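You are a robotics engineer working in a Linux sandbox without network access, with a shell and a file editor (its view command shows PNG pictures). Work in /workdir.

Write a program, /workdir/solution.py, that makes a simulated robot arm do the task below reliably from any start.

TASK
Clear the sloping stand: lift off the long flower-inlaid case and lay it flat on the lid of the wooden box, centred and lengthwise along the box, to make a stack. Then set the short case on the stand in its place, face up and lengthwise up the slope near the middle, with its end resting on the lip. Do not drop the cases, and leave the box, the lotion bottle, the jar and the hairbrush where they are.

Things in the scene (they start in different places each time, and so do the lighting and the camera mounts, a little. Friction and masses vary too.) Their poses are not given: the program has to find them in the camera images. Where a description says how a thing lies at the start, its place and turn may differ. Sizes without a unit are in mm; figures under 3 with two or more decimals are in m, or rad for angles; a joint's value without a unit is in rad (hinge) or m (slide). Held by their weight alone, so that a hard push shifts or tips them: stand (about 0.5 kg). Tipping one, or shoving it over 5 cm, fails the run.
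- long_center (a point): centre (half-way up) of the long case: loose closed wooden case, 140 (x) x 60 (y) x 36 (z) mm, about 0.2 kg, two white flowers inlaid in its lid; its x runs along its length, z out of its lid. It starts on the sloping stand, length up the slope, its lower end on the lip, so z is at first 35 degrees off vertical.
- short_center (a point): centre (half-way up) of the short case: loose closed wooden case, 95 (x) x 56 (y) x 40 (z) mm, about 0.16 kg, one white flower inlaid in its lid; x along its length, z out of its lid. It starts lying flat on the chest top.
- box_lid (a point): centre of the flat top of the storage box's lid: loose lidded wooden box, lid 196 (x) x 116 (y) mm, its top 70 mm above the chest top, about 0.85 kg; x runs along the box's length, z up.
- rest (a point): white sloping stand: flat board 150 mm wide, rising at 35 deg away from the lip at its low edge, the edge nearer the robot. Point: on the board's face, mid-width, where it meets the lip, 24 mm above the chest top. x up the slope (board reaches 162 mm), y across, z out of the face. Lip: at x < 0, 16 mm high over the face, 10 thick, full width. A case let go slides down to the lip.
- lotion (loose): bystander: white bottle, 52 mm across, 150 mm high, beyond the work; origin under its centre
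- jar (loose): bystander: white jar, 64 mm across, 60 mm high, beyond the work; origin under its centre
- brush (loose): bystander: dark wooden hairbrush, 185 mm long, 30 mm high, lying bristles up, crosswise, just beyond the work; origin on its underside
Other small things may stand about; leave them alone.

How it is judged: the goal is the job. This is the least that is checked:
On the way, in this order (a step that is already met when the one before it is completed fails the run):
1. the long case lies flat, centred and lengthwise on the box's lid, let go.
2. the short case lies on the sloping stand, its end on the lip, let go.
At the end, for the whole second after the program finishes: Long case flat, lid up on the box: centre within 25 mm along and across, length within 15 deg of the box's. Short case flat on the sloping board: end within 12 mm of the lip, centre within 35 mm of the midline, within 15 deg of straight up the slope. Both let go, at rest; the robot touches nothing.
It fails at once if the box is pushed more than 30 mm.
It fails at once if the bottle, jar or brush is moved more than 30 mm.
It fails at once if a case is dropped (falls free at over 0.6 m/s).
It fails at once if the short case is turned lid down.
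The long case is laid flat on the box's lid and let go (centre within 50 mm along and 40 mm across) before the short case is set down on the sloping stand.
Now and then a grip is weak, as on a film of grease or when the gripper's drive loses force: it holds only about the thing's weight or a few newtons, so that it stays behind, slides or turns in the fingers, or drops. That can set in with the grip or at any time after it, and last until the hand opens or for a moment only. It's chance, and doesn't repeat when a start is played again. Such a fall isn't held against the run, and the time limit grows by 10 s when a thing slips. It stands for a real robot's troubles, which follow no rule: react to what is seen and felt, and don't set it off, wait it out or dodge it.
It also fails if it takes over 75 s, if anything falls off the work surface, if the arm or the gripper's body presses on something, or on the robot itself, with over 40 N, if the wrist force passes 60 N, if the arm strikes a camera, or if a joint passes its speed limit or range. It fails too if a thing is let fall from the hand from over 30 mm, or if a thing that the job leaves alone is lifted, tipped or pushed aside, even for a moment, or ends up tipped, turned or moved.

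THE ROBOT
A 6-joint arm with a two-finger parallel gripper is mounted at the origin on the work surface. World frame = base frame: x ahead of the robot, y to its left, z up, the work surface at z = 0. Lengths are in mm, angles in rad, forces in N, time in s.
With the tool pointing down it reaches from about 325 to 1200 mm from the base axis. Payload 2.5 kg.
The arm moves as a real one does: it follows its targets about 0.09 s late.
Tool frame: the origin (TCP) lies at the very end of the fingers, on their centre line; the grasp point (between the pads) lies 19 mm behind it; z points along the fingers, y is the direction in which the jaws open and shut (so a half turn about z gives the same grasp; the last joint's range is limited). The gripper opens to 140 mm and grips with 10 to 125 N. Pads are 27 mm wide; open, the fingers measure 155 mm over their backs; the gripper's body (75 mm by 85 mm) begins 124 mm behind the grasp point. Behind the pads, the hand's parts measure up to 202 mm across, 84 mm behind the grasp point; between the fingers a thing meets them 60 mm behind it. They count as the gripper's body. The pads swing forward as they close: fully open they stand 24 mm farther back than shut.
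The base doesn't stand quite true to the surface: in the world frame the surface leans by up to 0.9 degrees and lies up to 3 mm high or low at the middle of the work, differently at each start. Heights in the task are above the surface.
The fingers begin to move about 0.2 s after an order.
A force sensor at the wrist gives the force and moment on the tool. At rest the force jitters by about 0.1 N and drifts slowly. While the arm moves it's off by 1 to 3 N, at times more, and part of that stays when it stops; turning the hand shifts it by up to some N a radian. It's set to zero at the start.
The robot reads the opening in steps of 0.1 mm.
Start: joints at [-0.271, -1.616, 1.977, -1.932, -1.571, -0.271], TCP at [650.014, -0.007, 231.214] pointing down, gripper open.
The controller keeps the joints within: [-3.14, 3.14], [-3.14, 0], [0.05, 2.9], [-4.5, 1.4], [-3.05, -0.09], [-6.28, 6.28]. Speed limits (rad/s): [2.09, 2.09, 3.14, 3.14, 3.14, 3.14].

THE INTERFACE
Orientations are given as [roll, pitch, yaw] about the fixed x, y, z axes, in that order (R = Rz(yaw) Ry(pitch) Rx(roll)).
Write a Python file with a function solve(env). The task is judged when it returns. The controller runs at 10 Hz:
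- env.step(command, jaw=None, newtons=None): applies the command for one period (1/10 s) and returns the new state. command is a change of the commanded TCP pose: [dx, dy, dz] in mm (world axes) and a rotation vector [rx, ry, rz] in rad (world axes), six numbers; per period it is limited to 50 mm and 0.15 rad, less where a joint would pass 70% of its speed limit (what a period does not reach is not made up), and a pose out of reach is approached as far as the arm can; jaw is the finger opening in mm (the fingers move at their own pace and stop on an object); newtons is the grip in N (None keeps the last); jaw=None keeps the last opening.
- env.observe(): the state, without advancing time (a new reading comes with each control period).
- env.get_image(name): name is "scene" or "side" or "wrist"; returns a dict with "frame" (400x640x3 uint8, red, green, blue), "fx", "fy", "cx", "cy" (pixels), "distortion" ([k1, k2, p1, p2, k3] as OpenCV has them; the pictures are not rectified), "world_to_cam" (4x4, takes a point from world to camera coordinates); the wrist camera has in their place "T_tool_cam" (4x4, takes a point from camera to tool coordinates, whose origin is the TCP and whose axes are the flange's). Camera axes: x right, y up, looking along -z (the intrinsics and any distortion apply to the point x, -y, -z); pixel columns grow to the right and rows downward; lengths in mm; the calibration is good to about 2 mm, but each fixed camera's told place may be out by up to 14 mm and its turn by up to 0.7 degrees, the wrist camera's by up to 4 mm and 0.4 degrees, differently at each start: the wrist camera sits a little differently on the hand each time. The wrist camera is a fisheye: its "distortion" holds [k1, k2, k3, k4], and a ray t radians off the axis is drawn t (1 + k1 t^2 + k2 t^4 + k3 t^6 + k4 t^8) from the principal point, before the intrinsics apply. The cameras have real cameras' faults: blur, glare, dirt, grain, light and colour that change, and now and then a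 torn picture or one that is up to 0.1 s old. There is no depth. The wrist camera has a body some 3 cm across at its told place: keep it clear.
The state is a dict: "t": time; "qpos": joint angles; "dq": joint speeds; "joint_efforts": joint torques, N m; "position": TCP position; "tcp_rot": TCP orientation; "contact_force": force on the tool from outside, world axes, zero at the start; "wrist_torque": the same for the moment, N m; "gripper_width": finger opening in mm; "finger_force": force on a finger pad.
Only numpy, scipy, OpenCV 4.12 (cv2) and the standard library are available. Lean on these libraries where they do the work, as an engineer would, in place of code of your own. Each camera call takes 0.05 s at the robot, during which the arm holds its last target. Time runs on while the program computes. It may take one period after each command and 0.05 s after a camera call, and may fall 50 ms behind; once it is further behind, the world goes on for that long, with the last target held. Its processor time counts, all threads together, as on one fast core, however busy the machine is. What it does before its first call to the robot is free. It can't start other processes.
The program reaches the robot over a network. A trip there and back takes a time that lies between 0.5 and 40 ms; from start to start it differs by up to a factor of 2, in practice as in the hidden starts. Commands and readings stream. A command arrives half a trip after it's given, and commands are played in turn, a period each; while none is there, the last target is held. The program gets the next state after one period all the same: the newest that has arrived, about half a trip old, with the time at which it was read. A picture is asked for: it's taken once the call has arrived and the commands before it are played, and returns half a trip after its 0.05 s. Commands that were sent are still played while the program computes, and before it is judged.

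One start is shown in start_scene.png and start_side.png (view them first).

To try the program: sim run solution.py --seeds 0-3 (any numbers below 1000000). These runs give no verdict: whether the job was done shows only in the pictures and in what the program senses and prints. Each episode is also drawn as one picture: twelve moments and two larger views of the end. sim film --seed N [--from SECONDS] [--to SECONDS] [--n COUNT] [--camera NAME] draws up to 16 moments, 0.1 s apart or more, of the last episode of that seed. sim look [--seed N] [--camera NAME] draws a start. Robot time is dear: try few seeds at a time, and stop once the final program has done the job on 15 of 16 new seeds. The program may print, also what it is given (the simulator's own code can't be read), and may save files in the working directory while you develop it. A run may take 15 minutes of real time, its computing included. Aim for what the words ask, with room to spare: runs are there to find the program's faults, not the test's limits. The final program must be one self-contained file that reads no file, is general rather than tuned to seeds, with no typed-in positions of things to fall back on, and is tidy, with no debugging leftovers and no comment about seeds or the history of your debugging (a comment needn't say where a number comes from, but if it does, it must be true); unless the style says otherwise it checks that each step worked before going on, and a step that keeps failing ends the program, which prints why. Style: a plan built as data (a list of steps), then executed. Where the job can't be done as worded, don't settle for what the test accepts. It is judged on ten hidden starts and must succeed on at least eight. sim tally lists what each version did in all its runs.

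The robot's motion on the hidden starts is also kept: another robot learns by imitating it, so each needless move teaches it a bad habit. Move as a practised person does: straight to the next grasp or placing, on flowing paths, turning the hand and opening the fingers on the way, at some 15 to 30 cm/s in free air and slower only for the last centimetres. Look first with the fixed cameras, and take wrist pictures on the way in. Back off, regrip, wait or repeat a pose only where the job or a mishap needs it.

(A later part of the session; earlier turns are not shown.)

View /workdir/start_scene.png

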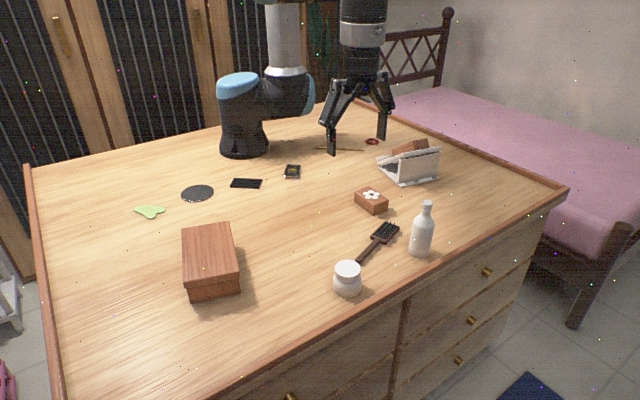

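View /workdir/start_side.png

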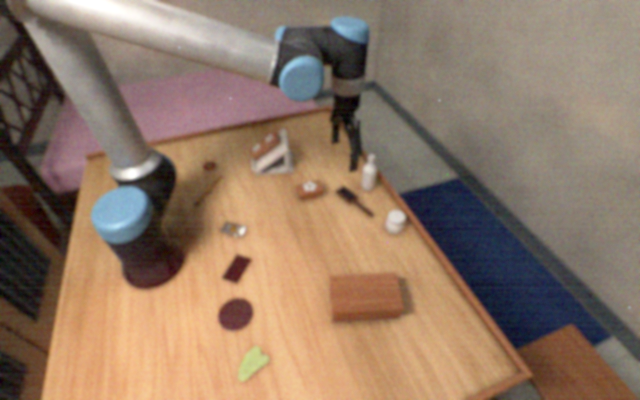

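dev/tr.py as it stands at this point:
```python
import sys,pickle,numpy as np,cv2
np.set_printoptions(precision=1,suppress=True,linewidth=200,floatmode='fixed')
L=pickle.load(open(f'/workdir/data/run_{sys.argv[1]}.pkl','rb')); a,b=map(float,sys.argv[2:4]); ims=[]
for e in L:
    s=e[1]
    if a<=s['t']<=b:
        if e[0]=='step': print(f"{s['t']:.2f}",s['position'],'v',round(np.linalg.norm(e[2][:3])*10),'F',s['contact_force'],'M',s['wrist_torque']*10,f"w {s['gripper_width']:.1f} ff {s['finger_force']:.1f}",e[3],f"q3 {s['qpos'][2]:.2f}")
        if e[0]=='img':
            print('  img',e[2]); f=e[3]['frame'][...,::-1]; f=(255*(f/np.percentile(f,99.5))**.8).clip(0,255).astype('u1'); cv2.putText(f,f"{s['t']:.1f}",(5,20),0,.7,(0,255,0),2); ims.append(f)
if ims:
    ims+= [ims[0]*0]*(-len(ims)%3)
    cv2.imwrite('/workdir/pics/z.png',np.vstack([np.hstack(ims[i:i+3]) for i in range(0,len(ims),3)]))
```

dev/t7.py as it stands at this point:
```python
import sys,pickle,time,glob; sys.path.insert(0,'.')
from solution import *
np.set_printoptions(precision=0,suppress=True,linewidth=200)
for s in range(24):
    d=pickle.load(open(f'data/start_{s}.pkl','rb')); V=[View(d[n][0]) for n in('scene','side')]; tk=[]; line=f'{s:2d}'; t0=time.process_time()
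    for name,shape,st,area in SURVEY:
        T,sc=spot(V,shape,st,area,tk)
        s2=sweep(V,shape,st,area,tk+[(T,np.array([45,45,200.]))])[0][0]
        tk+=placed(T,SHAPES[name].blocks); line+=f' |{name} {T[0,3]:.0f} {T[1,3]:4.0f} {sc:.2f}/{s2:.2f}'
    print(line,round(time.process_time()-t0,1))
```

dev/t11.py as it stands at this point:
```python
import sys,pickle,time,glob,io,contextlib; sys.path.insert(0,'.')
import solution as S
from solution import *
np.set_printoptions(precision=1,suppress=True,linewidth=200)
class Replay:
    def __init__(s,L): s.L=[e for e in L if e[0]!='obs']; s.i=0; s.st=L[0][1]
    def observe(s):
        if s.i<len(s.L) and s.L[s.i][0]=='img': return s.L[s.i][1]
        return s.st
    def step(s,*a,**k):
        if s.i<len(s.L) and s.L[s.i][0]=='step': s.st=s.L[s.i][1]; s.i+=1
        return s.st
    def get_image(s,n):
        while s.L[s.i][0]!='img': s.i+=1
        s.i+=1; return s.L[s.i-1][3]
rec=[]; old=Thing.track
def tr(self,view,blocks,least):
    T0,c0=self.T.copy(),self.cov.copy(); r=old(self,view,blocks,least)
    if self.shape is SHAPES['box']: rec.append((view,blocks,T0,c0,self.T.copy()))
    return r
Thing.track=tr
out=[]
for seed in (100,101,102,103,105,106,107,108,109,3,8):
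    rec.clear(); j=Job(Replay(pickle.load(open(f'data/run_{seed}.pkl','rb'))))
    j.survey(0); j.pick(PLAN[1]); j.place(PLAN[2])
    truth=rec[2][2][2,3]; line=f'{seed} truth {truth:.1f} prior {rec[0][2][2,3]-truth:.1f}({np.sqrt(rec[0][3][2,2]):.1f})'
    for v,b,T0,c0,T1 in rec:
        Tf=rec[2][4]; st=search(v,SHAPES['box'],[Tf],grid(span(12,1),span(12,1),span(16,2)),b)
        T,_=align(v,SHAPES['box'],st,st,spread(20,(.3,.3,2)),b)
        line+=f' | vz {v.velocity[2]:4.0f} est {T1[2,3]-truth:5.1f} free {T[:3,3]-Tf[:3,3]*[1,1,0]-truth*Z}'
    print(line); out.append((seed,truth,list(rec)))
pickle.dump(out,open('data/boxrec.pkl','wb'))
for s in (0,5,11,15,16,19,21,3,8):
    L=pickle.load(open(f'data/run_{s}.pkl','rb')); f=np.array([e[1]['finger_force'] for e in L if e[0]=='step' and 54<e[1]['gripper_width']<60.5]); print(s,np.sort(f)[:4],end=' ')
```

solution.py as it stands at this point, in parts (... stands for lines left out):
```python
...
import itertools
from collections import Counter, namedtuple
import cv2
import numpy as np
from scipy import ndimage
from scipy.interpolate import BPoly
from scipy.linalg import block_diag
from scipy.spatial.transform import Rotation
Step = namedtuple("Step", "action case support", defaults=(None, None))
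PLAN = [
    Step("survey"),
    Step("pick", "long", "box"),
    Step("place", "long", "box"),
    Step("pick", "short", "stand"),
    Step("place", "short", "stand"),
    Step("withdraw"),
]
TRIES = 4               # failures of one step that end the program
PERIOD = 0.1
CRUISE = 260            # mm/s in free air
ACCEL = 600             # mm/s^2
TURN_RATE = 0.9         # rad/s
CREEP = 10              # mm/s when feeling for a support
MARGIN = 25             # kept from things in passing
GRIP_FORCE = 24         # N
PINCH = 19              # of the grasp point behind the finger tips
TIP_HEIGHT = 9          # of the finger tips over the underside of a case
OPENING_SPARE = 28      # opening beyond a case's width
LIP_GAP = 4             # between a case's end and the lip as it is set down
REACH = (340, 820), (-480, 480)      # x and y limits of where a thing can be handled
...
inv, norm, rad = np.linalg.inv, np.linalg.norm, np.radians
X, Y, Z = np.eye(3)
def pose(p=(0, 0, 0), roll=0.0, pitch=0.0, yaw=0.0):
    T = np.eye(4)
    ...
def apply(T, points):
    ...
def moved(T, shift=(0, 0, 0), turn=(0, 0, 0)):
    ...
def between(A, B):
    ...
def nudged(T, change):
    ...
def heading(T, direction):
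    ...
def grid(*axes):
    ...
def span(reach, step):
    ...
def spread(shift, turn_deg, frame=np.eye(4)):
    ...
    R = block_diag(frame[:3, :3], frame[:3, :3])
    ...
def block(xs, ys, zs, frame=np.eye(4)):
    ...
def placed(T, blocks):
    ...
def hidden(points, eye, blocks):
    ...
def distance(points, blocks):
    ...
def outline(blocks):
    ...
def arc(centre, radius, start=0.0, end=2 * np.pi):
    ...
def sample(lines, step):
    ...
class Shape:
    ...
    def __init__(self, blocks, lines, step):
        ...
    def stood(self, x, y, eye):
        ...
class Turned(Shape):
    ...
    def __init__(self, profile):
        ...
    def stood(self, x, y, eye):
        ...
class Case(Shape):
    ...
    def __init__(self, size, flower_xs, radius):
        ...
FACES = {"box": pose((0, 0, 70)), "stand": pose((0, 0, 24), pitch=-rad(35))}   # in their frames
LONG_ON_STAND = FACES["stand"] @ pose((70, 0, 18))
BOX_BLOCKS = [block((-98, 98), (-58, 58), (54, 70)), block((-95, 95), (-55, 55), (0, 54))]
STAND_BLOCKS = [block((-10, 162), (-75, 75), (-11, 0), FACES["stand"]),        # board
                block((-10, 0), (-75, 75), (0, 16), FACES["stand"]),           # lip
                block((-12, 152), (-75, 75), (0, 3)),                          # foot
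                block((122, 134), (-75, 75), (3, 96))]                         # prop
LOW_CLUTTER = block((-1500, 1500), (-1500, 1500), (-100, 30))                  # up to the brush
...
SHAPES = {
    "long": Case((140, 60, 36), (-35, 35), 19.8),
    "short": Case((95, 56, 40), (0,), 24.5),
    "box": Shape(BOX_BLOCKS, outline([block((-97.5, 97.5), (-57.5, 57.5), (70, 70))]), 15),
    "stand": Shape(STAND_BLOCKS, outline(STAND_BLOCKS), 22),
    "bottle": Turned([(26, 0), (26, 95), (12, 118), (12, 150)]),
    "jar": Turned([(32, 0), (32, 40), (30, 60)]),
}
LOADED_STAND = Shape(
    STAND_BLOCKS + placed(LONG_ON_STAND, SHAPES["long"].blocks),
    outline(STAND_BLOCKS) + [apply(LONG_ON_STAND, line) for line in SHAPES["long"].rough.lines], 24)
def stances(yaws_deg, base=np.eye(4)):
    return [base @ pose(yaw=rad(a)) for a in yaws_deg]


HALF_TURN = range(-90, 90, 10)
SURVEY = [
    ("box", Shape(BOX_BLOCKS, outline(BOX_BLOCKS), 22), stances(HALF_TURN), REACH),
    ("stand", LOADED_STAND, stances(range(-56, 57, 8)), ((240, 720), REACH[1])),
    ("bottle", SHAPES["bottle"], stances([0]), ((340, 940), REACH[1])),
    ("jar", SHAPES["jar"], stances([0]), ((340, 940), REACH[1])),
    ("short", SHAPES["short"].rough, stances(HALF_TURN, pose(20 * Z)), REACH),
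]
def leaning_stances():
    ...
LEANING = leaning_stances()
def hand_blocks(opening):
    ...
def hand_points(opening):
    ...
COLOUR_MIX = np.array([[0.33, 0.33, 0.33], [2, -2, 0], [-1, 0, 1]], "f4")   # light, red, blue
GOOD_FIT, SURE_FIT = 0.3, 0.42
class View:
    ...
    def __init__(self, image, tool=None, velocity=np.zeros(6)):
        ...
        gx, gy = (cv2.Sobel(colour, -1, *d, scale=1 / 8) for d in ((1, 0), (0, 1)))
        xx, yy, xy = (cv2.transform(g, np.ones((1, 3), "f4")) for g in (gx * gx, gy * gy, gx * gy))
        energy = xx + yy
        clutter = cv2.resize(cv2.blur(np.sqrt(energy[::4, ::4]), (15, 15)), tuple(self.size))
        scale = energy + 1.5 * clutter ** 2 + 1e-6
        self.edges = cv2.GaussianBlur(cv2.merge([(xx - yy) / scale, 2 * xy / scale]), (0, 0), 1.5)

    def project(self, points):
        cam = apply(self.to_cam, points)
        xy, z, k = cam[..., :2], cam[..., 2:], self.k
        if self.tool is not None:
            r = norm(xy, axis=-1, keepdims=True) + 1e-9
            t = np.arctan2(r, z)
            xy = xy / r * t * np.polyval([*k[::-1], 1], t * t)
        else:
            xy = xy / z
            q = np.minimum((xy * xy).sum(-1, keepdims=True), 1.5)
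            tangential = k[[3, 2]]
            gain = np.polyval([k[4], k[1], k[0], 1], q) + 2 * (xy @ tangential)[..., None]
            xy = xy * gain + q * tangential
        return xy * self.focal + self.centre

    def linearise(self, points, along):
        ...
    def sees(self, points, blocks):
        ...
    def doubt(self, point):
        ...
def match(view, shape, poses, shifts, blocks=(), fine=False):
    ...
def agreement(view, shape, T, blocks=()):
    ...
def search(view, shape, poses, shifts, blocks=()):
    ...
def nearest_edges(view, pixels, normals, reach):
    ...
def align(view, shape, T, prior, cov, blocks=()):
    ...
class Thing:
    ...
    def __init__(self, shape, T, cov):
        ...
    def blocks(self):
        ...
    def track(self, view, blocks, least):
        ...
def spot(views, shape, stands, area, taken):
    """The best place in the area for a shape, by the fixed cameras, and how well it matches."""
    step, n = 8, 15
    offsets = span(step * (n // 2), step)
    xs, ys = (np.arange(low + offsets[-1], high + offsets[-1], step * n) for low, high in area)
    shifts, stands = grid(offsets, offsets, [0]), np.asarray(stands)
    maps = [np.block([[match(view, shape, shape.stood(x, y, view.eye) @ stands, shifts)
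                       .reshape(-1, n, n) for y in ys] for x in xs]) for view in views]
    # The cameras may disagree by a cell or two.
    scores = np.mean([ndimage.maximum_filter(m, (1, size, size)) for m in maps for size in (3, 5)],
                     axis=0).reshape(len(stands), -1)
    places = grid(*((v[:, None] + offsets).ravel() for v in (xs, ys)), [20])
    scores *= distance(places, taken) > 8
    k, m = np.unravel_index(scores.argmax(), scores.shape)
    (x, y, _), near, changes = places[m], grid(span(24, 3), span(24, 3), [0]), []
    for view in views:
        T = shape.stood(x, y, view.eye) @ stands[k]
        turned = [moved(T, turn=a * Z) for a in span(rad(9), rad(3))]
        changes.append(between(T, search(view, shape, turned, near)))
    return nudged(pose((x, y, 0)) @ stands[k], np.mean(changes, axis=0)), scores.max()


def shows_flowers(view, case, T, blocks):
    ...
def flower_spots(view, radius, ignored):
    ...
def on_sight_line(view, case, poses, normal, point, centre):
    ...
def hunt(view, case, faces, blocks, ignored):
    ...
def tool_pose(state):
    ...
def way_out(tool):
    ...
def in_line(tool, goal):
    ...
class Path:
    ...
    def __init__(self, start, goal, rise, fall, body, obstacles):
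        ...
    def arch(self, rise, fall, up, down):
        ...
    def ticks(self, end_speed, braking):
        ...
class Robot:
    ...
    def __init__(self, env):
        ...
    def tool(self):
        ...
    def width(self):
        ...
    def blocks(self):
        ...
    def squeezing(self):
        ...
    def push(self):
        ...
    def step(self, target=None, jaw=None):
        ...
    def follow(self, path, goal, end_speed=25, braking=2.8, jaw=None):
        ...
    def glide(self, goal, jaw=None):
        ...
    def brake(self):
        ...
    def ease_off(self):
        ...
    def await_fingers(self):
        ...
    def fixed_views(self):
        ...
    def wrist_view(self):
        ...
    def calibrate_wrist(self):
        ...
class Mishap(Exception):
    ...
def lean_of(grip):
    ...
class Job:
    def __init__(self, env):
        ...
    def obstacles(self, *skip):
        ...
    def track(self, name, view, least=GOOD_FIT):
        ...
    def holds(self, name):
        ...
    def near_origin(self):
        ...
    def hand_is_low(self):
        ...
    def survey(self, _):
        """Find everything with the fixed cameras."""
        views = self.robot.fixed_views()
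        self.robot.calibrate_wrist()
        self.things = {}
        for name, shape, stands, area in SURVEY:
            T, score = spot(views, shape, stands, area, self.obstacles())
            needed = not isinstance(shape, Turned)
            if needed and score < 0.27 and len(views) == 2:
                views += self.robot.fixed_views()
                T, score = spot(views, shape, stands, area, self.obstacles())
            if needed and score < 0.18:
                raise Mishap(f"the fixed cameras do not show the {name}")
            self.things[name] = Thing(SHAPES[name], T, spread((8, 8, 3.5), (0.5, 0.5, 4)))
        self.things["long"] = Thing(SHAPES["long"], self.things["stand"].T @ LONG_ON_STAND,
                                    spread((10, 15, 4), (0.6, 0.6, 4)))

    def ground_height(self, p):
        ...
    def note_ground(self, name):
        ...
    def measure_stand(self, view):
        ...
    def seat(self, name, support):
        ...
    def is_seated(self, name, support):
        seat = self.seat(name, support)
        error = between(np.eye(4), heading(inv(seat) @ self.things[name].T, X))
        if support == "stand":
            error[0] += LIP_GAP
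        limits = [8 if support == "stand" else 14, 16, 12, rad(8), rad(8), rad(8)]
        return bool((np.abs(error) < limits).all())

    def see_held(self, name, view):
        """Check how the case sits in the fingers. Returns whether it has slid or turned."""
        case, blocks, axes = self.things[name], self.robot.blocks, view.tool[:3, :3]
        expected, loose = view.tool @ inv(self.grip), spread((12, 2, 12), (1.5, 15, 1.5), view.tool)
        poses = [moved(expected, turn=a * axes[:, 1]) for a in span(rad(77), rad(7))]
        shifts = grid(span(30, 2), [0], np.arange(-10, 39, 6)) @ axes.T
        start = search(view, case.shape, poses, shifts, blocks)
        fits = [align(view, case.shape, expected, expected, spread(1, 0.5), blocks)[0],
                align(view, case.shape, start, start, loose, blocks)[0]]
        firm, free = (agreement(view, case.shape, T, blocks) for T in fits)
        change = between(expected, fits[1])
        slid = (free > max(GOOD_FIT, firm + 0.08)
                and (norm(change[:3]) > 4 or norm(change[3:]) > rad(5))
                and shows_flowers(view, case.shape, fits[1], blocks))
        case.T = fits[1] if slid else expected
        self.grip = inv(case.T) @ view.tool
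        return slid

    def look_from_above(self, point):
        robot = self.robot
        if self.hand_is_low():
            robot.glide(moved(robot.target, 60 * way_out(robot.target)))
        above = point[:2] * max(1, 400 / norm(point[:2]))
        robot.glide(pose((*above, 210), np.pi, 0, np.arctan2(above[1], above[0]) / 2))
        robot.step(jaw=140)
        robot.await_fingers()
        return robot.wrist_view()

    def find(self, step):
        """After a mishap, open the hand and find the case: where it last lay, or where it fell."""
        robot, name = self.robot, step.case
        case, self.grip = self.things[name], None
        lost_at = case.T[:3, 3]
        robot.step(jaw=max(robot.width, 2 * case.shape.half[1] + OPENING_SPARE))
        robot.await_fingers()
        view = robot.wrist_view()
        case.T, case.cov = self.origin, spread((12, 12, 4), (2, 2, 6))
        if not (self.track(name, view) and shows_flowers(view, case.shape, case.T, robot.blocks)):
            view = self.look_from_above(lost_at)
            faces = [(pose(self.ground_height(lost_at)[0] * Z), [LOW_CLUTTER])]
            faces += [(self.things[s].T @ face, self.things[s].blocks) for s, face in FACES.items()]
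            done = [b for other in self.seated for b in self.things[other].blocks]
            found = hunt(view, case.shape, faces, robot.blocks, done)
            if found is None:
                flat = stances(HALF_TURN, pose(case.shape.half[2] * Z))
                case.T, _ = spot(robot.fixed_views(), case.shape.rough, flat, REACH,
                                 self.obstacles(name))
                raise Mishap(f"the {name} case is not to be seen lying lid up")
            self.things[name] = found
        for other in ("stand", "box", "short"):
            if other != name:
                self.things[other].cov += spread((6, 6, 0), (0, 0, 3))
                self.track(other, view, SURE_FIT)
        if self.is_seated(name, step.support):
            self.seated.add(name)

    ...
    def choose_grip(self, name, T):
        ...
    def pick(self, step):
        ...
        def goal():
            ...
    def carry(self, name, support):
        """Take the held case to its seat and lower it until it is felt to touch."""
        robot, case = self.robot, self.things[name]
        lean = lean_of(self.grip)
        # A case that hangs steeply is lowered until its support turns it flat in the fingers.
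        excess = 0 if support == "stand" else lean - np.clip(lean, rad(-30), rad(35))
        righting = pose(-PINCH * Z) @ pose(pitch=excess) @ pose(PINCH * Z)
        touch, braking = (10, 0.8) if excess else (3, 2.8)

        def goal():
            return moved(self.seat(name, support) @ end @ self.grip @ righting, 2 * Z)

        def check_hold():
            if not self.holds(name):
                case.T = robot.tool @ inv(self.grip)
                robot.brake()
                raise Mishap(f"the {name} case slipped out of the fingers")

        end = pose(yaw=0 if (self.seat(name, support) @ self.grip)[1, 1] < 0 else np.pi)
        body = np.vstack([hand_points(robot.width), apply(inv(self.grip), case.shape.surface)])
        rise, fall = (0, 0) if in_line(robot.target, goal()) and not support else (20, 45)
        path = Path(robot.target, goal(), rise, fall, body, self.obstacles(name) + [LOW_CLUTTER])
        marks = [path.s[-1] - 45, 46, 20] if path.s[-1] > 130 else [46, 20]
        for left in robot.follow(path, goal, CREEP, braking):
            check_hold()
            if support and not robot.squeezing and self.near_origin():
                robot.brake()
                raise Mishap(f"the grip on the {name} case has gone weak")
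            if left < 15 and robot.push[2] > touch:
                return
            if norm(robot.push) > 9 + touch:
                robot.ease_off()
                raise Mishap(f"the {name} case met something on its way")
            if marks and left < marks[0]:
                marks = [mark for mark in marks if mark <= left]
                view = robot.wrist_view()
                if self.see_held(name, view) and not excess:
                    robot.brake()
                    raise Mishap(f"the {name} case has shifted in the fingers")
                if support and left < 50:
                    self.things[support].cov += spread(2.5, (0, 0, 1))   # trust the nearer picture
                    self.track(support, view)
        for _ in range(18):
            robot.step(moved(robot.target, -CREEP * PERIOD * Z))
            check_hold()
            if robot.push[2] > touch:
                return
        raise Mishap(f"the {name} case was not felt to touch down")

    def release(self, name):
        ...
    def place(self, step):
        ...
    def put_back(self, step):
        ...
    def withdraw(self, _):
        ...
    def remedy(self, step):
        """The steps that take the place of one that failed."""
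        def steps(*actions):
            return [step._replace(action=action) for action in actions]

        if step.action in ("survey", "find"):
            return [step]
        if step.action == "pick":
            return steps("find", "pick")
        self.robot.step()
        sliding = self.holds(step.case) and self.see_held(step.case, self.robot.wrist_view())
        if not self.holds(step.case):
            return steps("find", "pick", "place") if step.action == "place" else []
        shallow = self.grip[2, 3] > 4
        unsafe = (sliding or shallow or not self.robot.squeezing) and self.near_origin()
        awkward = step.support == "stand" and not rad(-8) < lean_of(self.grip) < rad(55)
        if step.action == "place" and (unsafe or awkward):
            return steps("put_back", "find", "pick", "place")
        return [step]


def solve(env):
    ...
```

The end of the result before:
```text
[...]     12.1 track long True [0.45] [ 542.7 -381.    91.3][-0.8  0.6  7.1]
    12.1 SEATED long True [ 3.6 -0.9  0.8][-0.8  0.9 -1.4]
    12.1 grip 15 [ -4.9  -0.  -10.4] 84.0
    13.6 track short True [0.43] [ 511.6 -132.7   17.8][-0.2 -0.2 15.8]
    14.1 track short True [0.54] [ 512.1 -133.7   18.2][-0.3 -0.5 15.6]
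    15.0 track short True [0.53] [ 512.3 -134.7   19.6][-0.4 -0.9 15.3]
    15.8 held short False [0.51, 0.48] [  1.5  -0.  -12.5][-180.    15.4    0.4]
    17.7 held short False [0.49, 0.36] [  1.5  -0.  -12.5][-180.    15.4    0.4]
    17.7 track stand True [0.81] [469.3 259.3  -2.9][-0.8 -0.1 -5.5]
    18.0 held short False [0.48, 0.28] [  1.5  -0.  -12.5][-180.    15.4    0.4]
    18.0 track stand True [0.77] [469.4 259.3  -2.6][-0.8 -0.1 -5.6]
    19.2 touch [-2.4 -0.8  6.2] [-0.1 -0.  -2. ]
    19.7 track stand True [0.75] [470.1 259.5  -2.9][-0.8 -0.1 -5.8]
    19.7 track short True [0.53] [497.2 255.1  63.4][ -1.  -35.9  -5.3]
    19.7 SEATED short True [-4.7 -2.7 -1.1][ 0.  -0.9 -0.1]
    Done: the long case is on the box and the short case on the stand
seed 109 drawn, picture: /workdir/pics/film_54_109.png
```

```bash
cd /workdir; cp data/run_109.pkl data/inj_109.pkl; sed -n '/seed 103: ran/,/grip/p' data/b1.txt; python3 - <<'E'
s=open('/workdir/solution.py').read()
def R(a,b):
    global s
    assert a in s,a
    s=s.replace(a,b)
a=s.index('    def see_held'); b=s.index('    def look_from_above')
s=s[:a]+'''    def see_held(self, name, view):
        """Check how the case sits in the fingers: "firm", "shifted" or "unclear"."""
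        case, blocks, axes = self.things[name], self.robot.blocks, view.tool[:3, :3]
        case.T = expected = view.tool @ inv(self.grip)
        T, _ = align(view, case.shape, expected, expected, spread(1, 0.5), blocks)
        firm = agreement(view, case.shape, T, blocks)
        if firm > SURE_FIT:
            return "firm"
        poses = [moved(expected, sag * axes[:, 2], turn * axes[:, 1])
                 for sag, turn in grid(np.arange(-8, 41, 8), span(rad(72), rad(8)))]
        T = search(view, case.shape, poses, grid(span(30, 2), span(2, 2), [0]) @ axes.T, blocks)
        for _ in range(2):
            T, _ = align(view, case.shape, T, T, spread((8, 2, 8), (1.5, 8, 1.5), view.tool), blocks)
        change = between(expected, T)
        if ((norm(change[:3]) > 4 or norm(change[3:]) > rad(5))
                and agreement(view, case.shape, T, blocks) > max(GOOD_FIT, firm + 0.08)
                and shows_flowers(view, case.shape, T, blocks)):
            case.T, self.grip = T, inv(T) @ view.tool
            return "shifted"
        return "firm" if firm > GOOD_FIT else "unclear"

'''+s[b:]
R('if self.see_held(name, view) and not excess:','if self.see_held(name, view) == "shifted" and not excess:')
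R('''        sliding = self.holds(step.case) and self.see_held(step.case, self.robot.wrist_view())
        if not self.holds(step.case):
            return steps("find", "pick", "place") if step.action == "place" else []
        shallow = self.grip[2, 3] > 4
        unsafe = (sliding or shallow or not self.robot.squeezing) and self.near_origin()
''','''        if not self.holds(step.case):
            return steps("find", "pick", "place") if step.action == "place" else []
        firm = self.see_held(step.case, self.robot.wrist_view()) == "firm"
        deep = self.grip[2, 3] < 4
        unsafe = self.near_origin() and not (firm and deep and self.robot.squeezing)
''')
R('''        touch, braking = (10, 0.8) if excess else (3, 2.8)
''','''        touch = 10 if excess else 3
        careful = excess or not support
''')
R('robot.follow(path, goal, CREEP, braking)','robot.follow(path, goal, CREEP, 0.8 if careful else 2.8)')
R('if left < 15 and robot.push[2] > touch:','if left < (15 if support else 40) and robot.push[2] > touch:')
R('''== "shifted" and not excess:''','''== "shifted" and not careful:''')
open('/workdir/solution.py','w').write(s)
E
cat > dev/t12.py <<'E'
import sys,pickle,time; sys.path.insert(0,'.')
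from solution import *
np.set_printoptions(precision=1,suppress=True)
L=pickle.load(open('data/inj_109.pkl','rb')); o=[]
class E:
    def observe(s): return st
for e in L:
    if e[0]=='img' and e[2]=='wrist' and 4<e[1]['t']<8.2:
        st=e[1]; j=Job(E()); j.things['long']=Thing(SHAPES['long'],None,None); j.grip=inv(pose((2.2,0,-10),np.pi,rad(14.7)))
        t=time.process_time(); print(j.see_held('long',View(e[3],tool_pose(st))),inv(j.grip)[:3,3],time.process_time()-t); o.append(e[3]['frame'])
L=pickle.load(open('data/run_103.pkl','rb')); o+=[e[3]['frame'] for e in L if e[0]=='img'][:3]
cv2.imwrite('pics/z.png',np.vstack([np.hstack(o[:3]),np.hstack(o[-3:])])[...,::-1])
E
export OMP_NUM_THREADS=1 OPENBLAS_NUM_THREADS=1; python3 dev/t12.py
```

View /workdir/pics/z.png

```text
seed 103: ran (17.87 s, 0.87 s of it while the program computed)
  peaks (forces smoothed over 0.04 s; joint_speed as a share of its limit): {'wrist_N': 28.51, 'joint_speed': 0.33}
    0.1 spot [ 429.5 -194.     0. ][ 0.  0. -3.] 0.38
    0.1 spot [391.5 221.    0. ][ 0.  0. 10.] 0.31
    0.1 spot [836. 360.   0.][ 0.   0.  -7.5] 0.17
    0.1 spot [ 775. -109.    0.][ 0.   0.  -7.5] 0.24
    0.1 spot [611.5 -21.   20. ][  0.    0.  -25.5] 0.28
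    0.1 grip 15 [-4.9 -0.  -8.4] 88.0
shifted [-7.6  4.  16. ] 0.055873611000000045
shifted [-8.7  3.5 17.6] 0.05269165099999995
shifted [-8.8  3.2 18.5] 0.04928410000000005
```

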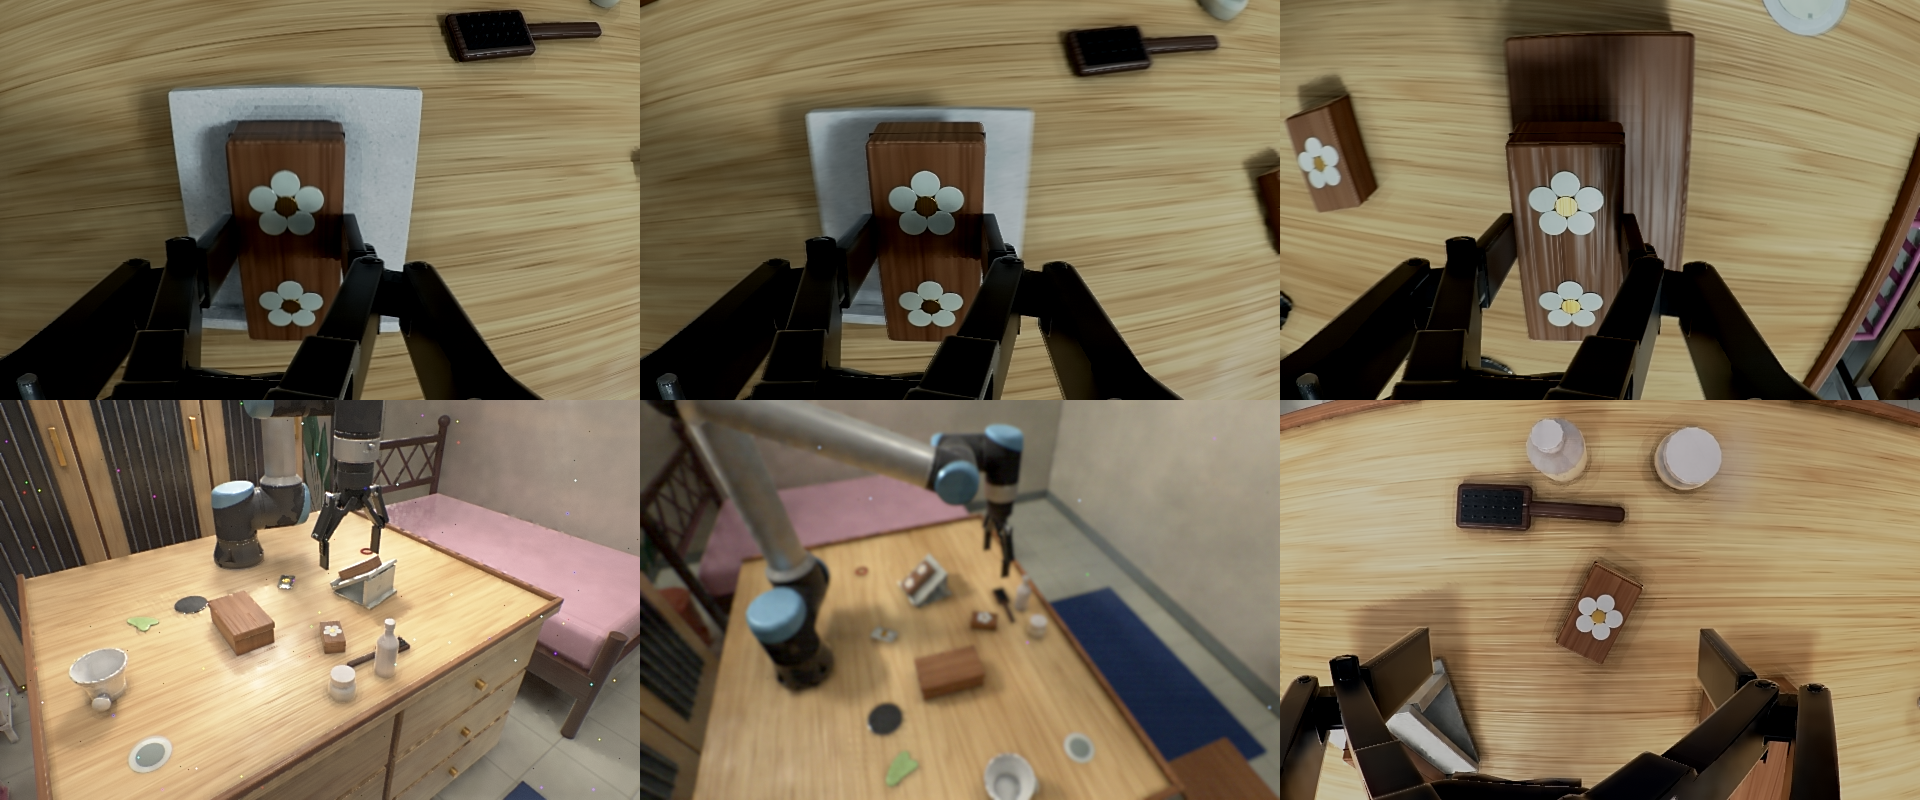

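```bash
cd /workdir; cp solution.py dev/before.py; python3 - <<'E'
s=open('/workdir/solution.py').read()
def R(a,b):
    global s
    assert a in s,a
    s=s.replace(a,b)
R('''    def project(self, points):''','''    def reposition(self, shift):
        """Correct the camera's told place."""
        self.to_cam, self.eye = self.to_cam @ pose(-shift), self.eye + shift

    def project(self, points):''')
R('''    """The best place in the area for a shape, by the fixed cameras, and how well it matches."""''','''    """The best place in the area for a shape, by the fixed cameras.

    Returns its pose, how well it matches, and how far off that each camera would put it.
    """''')
R('''    return nudged(pose((x, y, 0)) @ stands[k], np.mean(changes, axis=0)), scores.max()''','''    mean = np.mean(changes, axis=0)
    return nudged(pose((x, y, 0)) @ stands[k], mean), scores.max(), (changes - mean)[:, :3]''')
R('T, score = spot(','T, score, disagreement = spot(')
R('case.T, _ = spot(robot.fixed_views(), case.shape.rough, flat, REACH,\n                                 self.obstacles(name))','case.T = spot(robot.fixed_views(), case.shape.rough, flat, REACH,\n                              self.obstacles(name))[0]')
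R('''            self.things[name] = Thing(SHAPES[name], T, spread((8, 8, 3.5), (0.5, 0.5, 4)))
''','''            if name in FACES:       # the big things bring the cameras into line for the small ones
                for view, offset in zip(views, disagreement):
                    view.reposition(-offset / (len(self.things) + 1))
            self.things[name] = Thing(SHAPES[name], T, spread((8, 8, 3.5), (0.5, 0.5, 4)))
''')
open('/workdir/solution.py','w').write(s)
E
cat > dev/t13.py <<'E'
import sys,pickle,time,glob; sys.path.insert(0,'.')
import solution as S
from solution import *
np.set_printoptions(precision=0,suppress=True,linewidth=200)
class E:
    def __init__(s,st,im): s.st,s.im=st,im
    def observe(s): return s.st
    def get_image(s,n): return s.im[n]
D=[]
for s in range(24):
    d=pickle.load(open(f'data/start_{s}.pkl','rb')); D.append((s,E(d['s'],{n:d[n][0] for n in('scene','side','wrist')})))
for s in range(100,110):
    L=pickle.load(open(f'data/run_{s}.pkl','rb')); D.append((s,E(L[0][1],{e[2]:e[3] for e in [e for e in L if e[0]=='img'][:3]})))
old=S.spot
def sp(*a):
    r=old(*a); print(f'| {r[0][0,3]:.0f} {r[0][1,3]:4.0f} {r[1]:.2f} {2*r[2][0,:2]}',end=' '); return r
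S.spot=sp
if __name__=='__main__':
  for s,e in D:
    print(s,end=' '); Job(e).survey(0); print()
E
export OMP_NUM_THREADS=1 OPENBLAS_NUM_THREADS=1; python3 dev/t13.py
```

```text
0 | 513  352 0.39 [-24.  36.] | 515 -272 0.39 [ 12. -30.] | 788  163 0.33 [ -3. -12.] | 768 -104 0.40 [  9. -12.] | 567   74 0.38 [0. 3.] 
1 | 544 -288 0.56 [15.  3.] | 348  297 0.34 [-9.  0.] | 791   92 0.34 [6. 3.] | 765  -53 0.37 [6. 6.] | 541  105 0.37 [0. 6.] 
2 | 631  307 0.44 [-24.  -6.] | 480 -191 0.45 [12.  0.] | 813  112 0.24 [-6. -3.] | 758 -111 0.42 [3. 0.] | 504   22 0.39 [9. 6.] 
3 | 472 -296 0.41 [ 9. -3.] | 300  339 0.31 [-3. -6.] | 752   90 0.27 [ 3. 21.] | 799 -106 0.36 [-6. 12.] | 624  -72 0.38 [0. 6.] 
4 | 524  339 0.36 [-18.  18.] | 516 -330 0.43 [ -3. -21.] | 767   98 0.38 [12.  9.] | 770  -29 0.40 [12.  0.] | 438   67 0.40 [3. 6.] 
5 | 568 -344 0.49 [ 9. -9.] | 382  374 0.28 [-15. -12.] | 804  107 0.27 [ -3. -12.] | 762  -44 0.29 [ 0. -3.] | 478  100 0.38 [-3.  3.] 
6 | 529  212 0.43 [-18. -15.] | 547 -260 0.36 [12. 12.] | 810   94 0.28 [-6. -6.] | 791 -102 0.37 [ 0. -3.] | 474  -22 0.40 [ 0. -3.] 
7 | 583 -340 0.43 [0. 3.] | 360  225 0.39 [-15.  12.] | 770  124 0.34 [-6. -3.] | 794 -116 0.36 [ 6. -9.] | 572   43 0.34 [ 3. -6.] 
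8 | 577  315 0.33 [42.  0.] | 405 -392 0.37 [-18.  12.] | 800   70 0.33 [-3. -6.] | 786 -106 0.35 [-6.  0.] | 616 -126 0.39 [-3.  3.] 
9 | 490 -276 0.51 [0. 0.] | 464  378 0.35 [3. 9.] | 754   80 0.31 [ 6. -9.] | 775  -76 0.43 [ 6. -9.] | 479   94 0.40 [0. 0.] 
10 | 466  272 0.44 [ 6. -6.] | 454 -364 0.45 [-6. -9.] | 807  118 0.30 [ 0. -3.] | 794  -87 0.43 [0. 0.] | 628   99 0.33 [3. 6.] 
11 | 468  227 0.37 [-12. -24.] | 360 -381 0.44 [-3.  6.] | 758   62 0.41 [ 3. -6.] | 798  -66 0.39 [-3.  0.] | 487   78 0.38 [6. 0.] 
12 | 564 -382 0.56 [18. -9.] | 506  217 0.37 [15.  0.] | 804  122 0.45 [ -6. -15.] | 802  -48 0.43 [-12. -12.] | 438  -94 0.40 [ 9. -3.] 
13 | 464 -220 0.50 [ 9. -3.] | 454  337 0.38 [-6. -6.] | 788   56 0.26 [3. 3.] | 756  -94 0.41 [3. 3.] | 458   52 0.41 [6. 3.] 
14 | 492 -381 0.46 [-3. 12.] | 422  340 0.34 [ 0. 21.] | 786  116 0.38 [-6. -9.] | 786 -100 0.41 [-6. -9.] | 624   73 0.33 [-3. -6.] 
15 | 500  267 0.36 [9. 6.] | 426 -290 0.47 [  3. -12.] | 778  102 0.41 [-6.  0.] | 794 -136 0.42 [ 0. -3.] | 487  -48 0.41 [ 6. -3.] 
16 | 463 -186 0.44 [ 6. 15.] | 534  313 0.35 [ 0. -6.] | 818   76 0.41 [ -6. -15.] | 782  -84 0.44 [-9. -9.] | 589  123 0.38 [ 0. -6.] 
17 | 519  286 0.40 [12.  6.] | 514 -374 0.39 [9. 3.] | 796   67 0.31 [ -9. -12.] | 518   16 0.38 [21. -3.] | 492  231 0.23 [-3. 18.] | 494  230 0.23 [-6. 20.] 
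18 | 434 -352 0.52 [21. -9.] | 608  302 0.32 [-12.  -9.] | 775   75 0.32 [-12.  -6.] | 793  -78 0.40 [-12.  -9.] | 564   66 0.37 [ 3. -9.] 
19 | 601 -186 0.49 [-18.   0.] | 331  258 0.37 [-12.   3.] | 776   91 0.46 [-3.  0.] | 805 -142 0.45 [ 0. -3.] | 520   54 0.41 [3. 0.] 
20 | 445 -292 0.52 [0. 3.] | 476  308 0.38 [15.  9.] | 786   12 0.37 [-6. -6.] | 799 -118 0.40 [-12.  -9.] | 574 -110 0.38 [-3. -3.] 
21 | 510  244 0.39 [-3. 27.] | 531 -277 0.34 [  0. -18.] | 626   26 0.34 [0. 3.] | 748  -61 0.35 [9. 0.] | 631  -76 0.29 [ 6. -3.] 
22 | 594 -250 0.47 [-6.  3.] | 424  231 0.39 [  3. -12.] | 784    7 0.24 [27. 30.] | 799  -90 0.36 [6. 6.] | 424  -79 0.39 [3. 6.] 
23 | 534  251 0.46 [15. 12.] | 573 -237 0.42 [-12.   0.] | 794   70 0.34 [0. 0.] | 784  -88 0.37 [-3. -3.] | 458   56 0.40 [6. 3.] 
100 | 660  191 0.29 [30. 30.] | 442 -224 0.37 [-27. -15.] | 791   86 0.27 [6. 0.] | 792  -78 0.38 [ 3. -3.] | 560  -62 0.34 [-3.  3.] 
101 | 634 -328 0.50 [12.  6.] | 538  370 0.35 [3. 6.] | 750   38 0.40 [-3.  0.] | 798 -111 0.42 [-9.  0.] | 524  -34 0.40 [3. 0.] 
102 | 482  197 0.41 [-15.  30.] | 522 -182 0.34 [9. 3.] | 791   78 0.36 [-6.  0.] | 765  -85 0.33 [  0. -12.] | 466  -60 0.32 [ 0. -3.] 
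103 | 430 -194 0.38 [ 21. -36.] | 392  212 0.37 [  9. -21.] | 776   18 0.22 [-9.  3.] | 775 -110 0.34 [-12.   3.] | 612  -18 0.39 [-6.  0.] 
104 | 600  209 0.45 [27.  0.] | 558 -304 0.31 [ 6. 15.] | 800  198 0.35 [  9. -36.] | 786 -200 0.32 [ -6. -12.] | 618    8 0.40 [ 0. -9.] 
105 | 433  227 0.42 [-30.  24.] | 483 -272 0.43 [  0. -12.] | 750   90 0.30 [ 9. 15.] | 763  -57 0.34 [30. 30.] | 506  -56 0.34 [6. 3.] 
106 | 628 -260 0.51 [-3.  0.] | 428  229 0.41 [-9. 12.] | 796  121 0.28 [-3. -6.] | 789 -106 0.33 [0. 0.] | 692   66 0.35 [3. 9.] 
107 | 497  281 0.41 [ 36. -12.] | 468 -398 0.43 [-9.  9.] | 797   40 0.26 [ 0. -9.] | 806 -109 0.36 [-3. -6.] | 456 -106 0.42 [-3.  0.] 
108 | 482  312 0.43 [-27.  -6.] | 462 -360 0.48 [-6.  3.] | 752   73 0.32 [-9. -6.] | 788 -120 0.42 [-6.  3.] | 485   92 0.38 [0. 3.] 
109 | 532 -362 0.54 [3. 6.] | 470  280 0.36 [ 0. -6.] | 794  110 0.38 [0. 0.] | 774  -88 0.44 [-3. -3.] | 510 -118 0.44 [3. 3.]
```

```bash
cd /workdir; python3 - <<'E'
s=open('/workdir/solution.py').read()
l='''    ("short", SHAPES["short"].rough, stances(HALF_TURN, pose(20 * Z)), REACH),
'''
s=s.replace(l,'').replace('    ("bottle", SHAPES["bottle"]',l+'    ("bottle", SHAPES["bottle"]')
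open('/workdir/solution.py','w').write(s)
E
cat > dev/t14.py <<'E'
import sys; sys.path.insert(0,'dev')
from t13 import *
rec={'b':[],'j':[]}
def sp(V,sh,st,ar,tk):
    r=old(V,sh,st,ar,tk)
    if len(tk)>=6:
        r2=old(V,sh,st,ar,tk+[(r[0],np.array([45,45,200.]))]); print(f'| {r[0][0,3]:.0f} {r[0][1,3]:4.0f} {r[1]:.2f}/{r2[1]:.2f} ({r2[0][0,3]:.0f} {r2[0][1,3]:4.0f})',end=' ')
        if sh is SHAPES['bottle']: rec['b']+=[(V[0],r[0][:3,3]+r[2][0])]
    return r
S.spot=sp
for s,e in D:
    print(s,end=' '); Job(e).survey(0); print()
o=[]
for v,p in rec['b']:
    T=SHAPES['bottle'].stood(*p[:2],v.eye); g=grid([0],np.arange(-45,45,.25),np.arange(175,-25,-.25))
    im=cv2.remap(v.rgb,v.project(apply(T,g)).reshape(360,800,2).transpose(1,0,2).astype('f4'),None,2); o.append(im/im.mean())
m=(np.mean(o,0)*140).clip(0,255).astype('u1')[...,::-1].copy()
for r,z in [(26, 0), (26, 95), (12, 118), (12, 150)]:
    for k in(-1,1): cv2.circle(m,(180+4*r*k,4*(175-z)),3,(0,255,0),-1)
cv2.imwrite('pics/z.png',m)
E
export OMP_NUM_THREADS=1 OPENBLAS_NUM_THREADS=1; python3 dev/t14.py
```

View /workdir/pics/z.png

```text
0 | 567   74 0.38/0.23 (489  280) | 788  163 0.33/0.16 (800  220) | 768 -104 0.40/0.22 (624 -258) 
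1 | 541  105 0.37/0.24 (398  258) | 791   92 0.34/0.18 (820  132) | 765  -53 0.37/0.21 (654   42) 
2 | 504   22 0.39/0.24 (592  252) | 813  112 0.24/0.17 (761 -124) | 758 -111 0.42/0.27 (513    5) 
3 | 624  -72 0.38/0.21 (372  267) | 752   90 0.27/0.17 (915  374) | 799 -106 0.36/0.20 (390  296) 
4 | 438   67 0.40/0.24 (618 -299) | 767   98 0.38/0.18 (774  -34) | 770  -29 0.40/0.23 (630 -307) 
5 | 478  100 0.38/0.22 (502   52) | 804  107 0.27/0.17 (805  200) | 762  -44 0.29/0.25 (489   86) 
6 | 474  -22 0.40/0.20 (552  150) | 810   94 0.28/0.16 (818  160) | 791 -102 0.37/0.22 (652 -224) 
7 | 572   43 0.34/0.23 (783 -112) | 770  124 0.34/0.16 (754  166) | 794 -116 0.36/0.19 (455  172) 
8 | 616 -126 0.39/0.22 (494 -376) | 800   70 0.33/0.18 (800  158) | 786 -106 0.35/0.20 (508 -381) 
9 | 479   94 0.40/0.23 (501   46) | 754   80 0.31/0.18 (782  -91) | 775  -76 0.43/0.27 (492   77) 
10 | 628   99 0.33/0.25 (540 -330) | 807  118 0.30/0.18 (802 -104) | 794  -87 0.43/0.26 (564 -342) 
11 | 487   78 0.38/0.25 (546 -380) | 758   62 0.41/0.21 (785  131) | 798  -66 0.39/0.23 (460 -366) 
12 | 438  -94 0.40/0.22 (653 -389) | 804  122 0.45/0.22 (810  -64) | 802  -48 0.43/0.19 (594  269) 
13 | 458   52 0.41/0.21 (757  -84) | 788   56 0.26/0.14 (829  382) | 756  -94 0.41/0.22 (462   34) 
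14 | 624   73 0.33/0.23 (380 -400) | 786  116 0.38/0.18 (796  170) | 786 -100 0.41/0.18 (626   52) 
15 | 487  -48 0.41/0.22 (518 -263) | 778  102 0.41/0.19 (751  156) | 794 -136 0.42/0.26 (532 -270) 
16 | 589  123 0.38/0.22 (783  -63) | 818   76 0.41/0.20 (792  -99) | 782  -84 0.44/0.21 (690    8) 
17 | 510   30 0.36/0.23 (492  231) | 796   67 0.31/0.17 (812   24) | 762  -98 0.35/0.23 (618 -344) 
18 | 564   66 0.37/0.20 (786  -70) | 775   75 0.32/0.19 (796  -93) | 793  -78 0.40/0.19 (660   -5) 
19 | 520   54 0.41/0.23 (804 -124) | 776   91 0.46/0.22 (814 -150) | 805 -142 0.45/0.21 (530   36) 
20 | 574 -110 0.38/0.25 (510  267) | 786   12 0.37/0.16 (810 -132) | 799 -118 0.40/0.25 (692    6) 
21 | 631  -76 0.29/0.19 (446  206) | 626   26 0.34/0.18 (589   58) | 748  -61 0.35/0.19 (646 -264) 
22 | 424  -79 0.39/0.23 (477  172) | 784    7 0.24/0.15 (828  325) | 799  -90 0.36/0.20 (686   35) 
23 | 458   56 0.40/0.24 (597 -292) | 794   70 0.34/0.17 (802  130) | 784  -88 0.37/0.22 (683 -214) 
100 | 560  -62 0.34/0.21 (528 -190) | 791   86 0.27/0.17 (812  129) | 792  -78 0.38/0.24 (546 -208) 
101 | 524  -34 0.40/0.25 (574  338) | 750   38 0.40/0.19 (809 -126) | 798 -111 0.42/0.21 (658   14) 
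102 | 466  -60 0.32/0.20 (646   78) | 791   78 0.36/0.16 (812  378) | 765  -85 0.33/0.18 (631 -148) 
103 | 612  -18 0.39/0.24 (438  174) | 776   18 0.22/0.16 (822  236) | 775 -110 0.34/0.17 (694   37) 
104 | 618    8 0.40/0.22 (656 -280) | 800  198 0.35/0.19 (763  245) | 786 -200 0.32/0.20 (670 -286) 
105 | 506  -56 0.34/0.22 (518 -319) | 750   90 0.30/0.16 (776  181) | 763  -57 0.34/0.20 (593 -228) 
106 | 692   66 0.35/0.21 (735 -306) | 796  121 0.28/0.16 (810  199) | 789 -106 0.33/0.17 (529 -312) 
107 | 456 -106 0.42/0.22 (551 -356) | 797   40 0.26/0.15 (570 -334) | 806 -109 0.36/0.23 (566 -348) 
108 | 485   92 0.38/0.23 (560 -323) | 752   73 0.32/0.16 (789 -128) | 788 -120 0.42/0.26 (572 -328) 
109 | 510 -118 0.44/0.23 (492  234) | 794  110 0.38/0.19 (800  188) | 774  -88 0.44/0.20 (516 -130)
```

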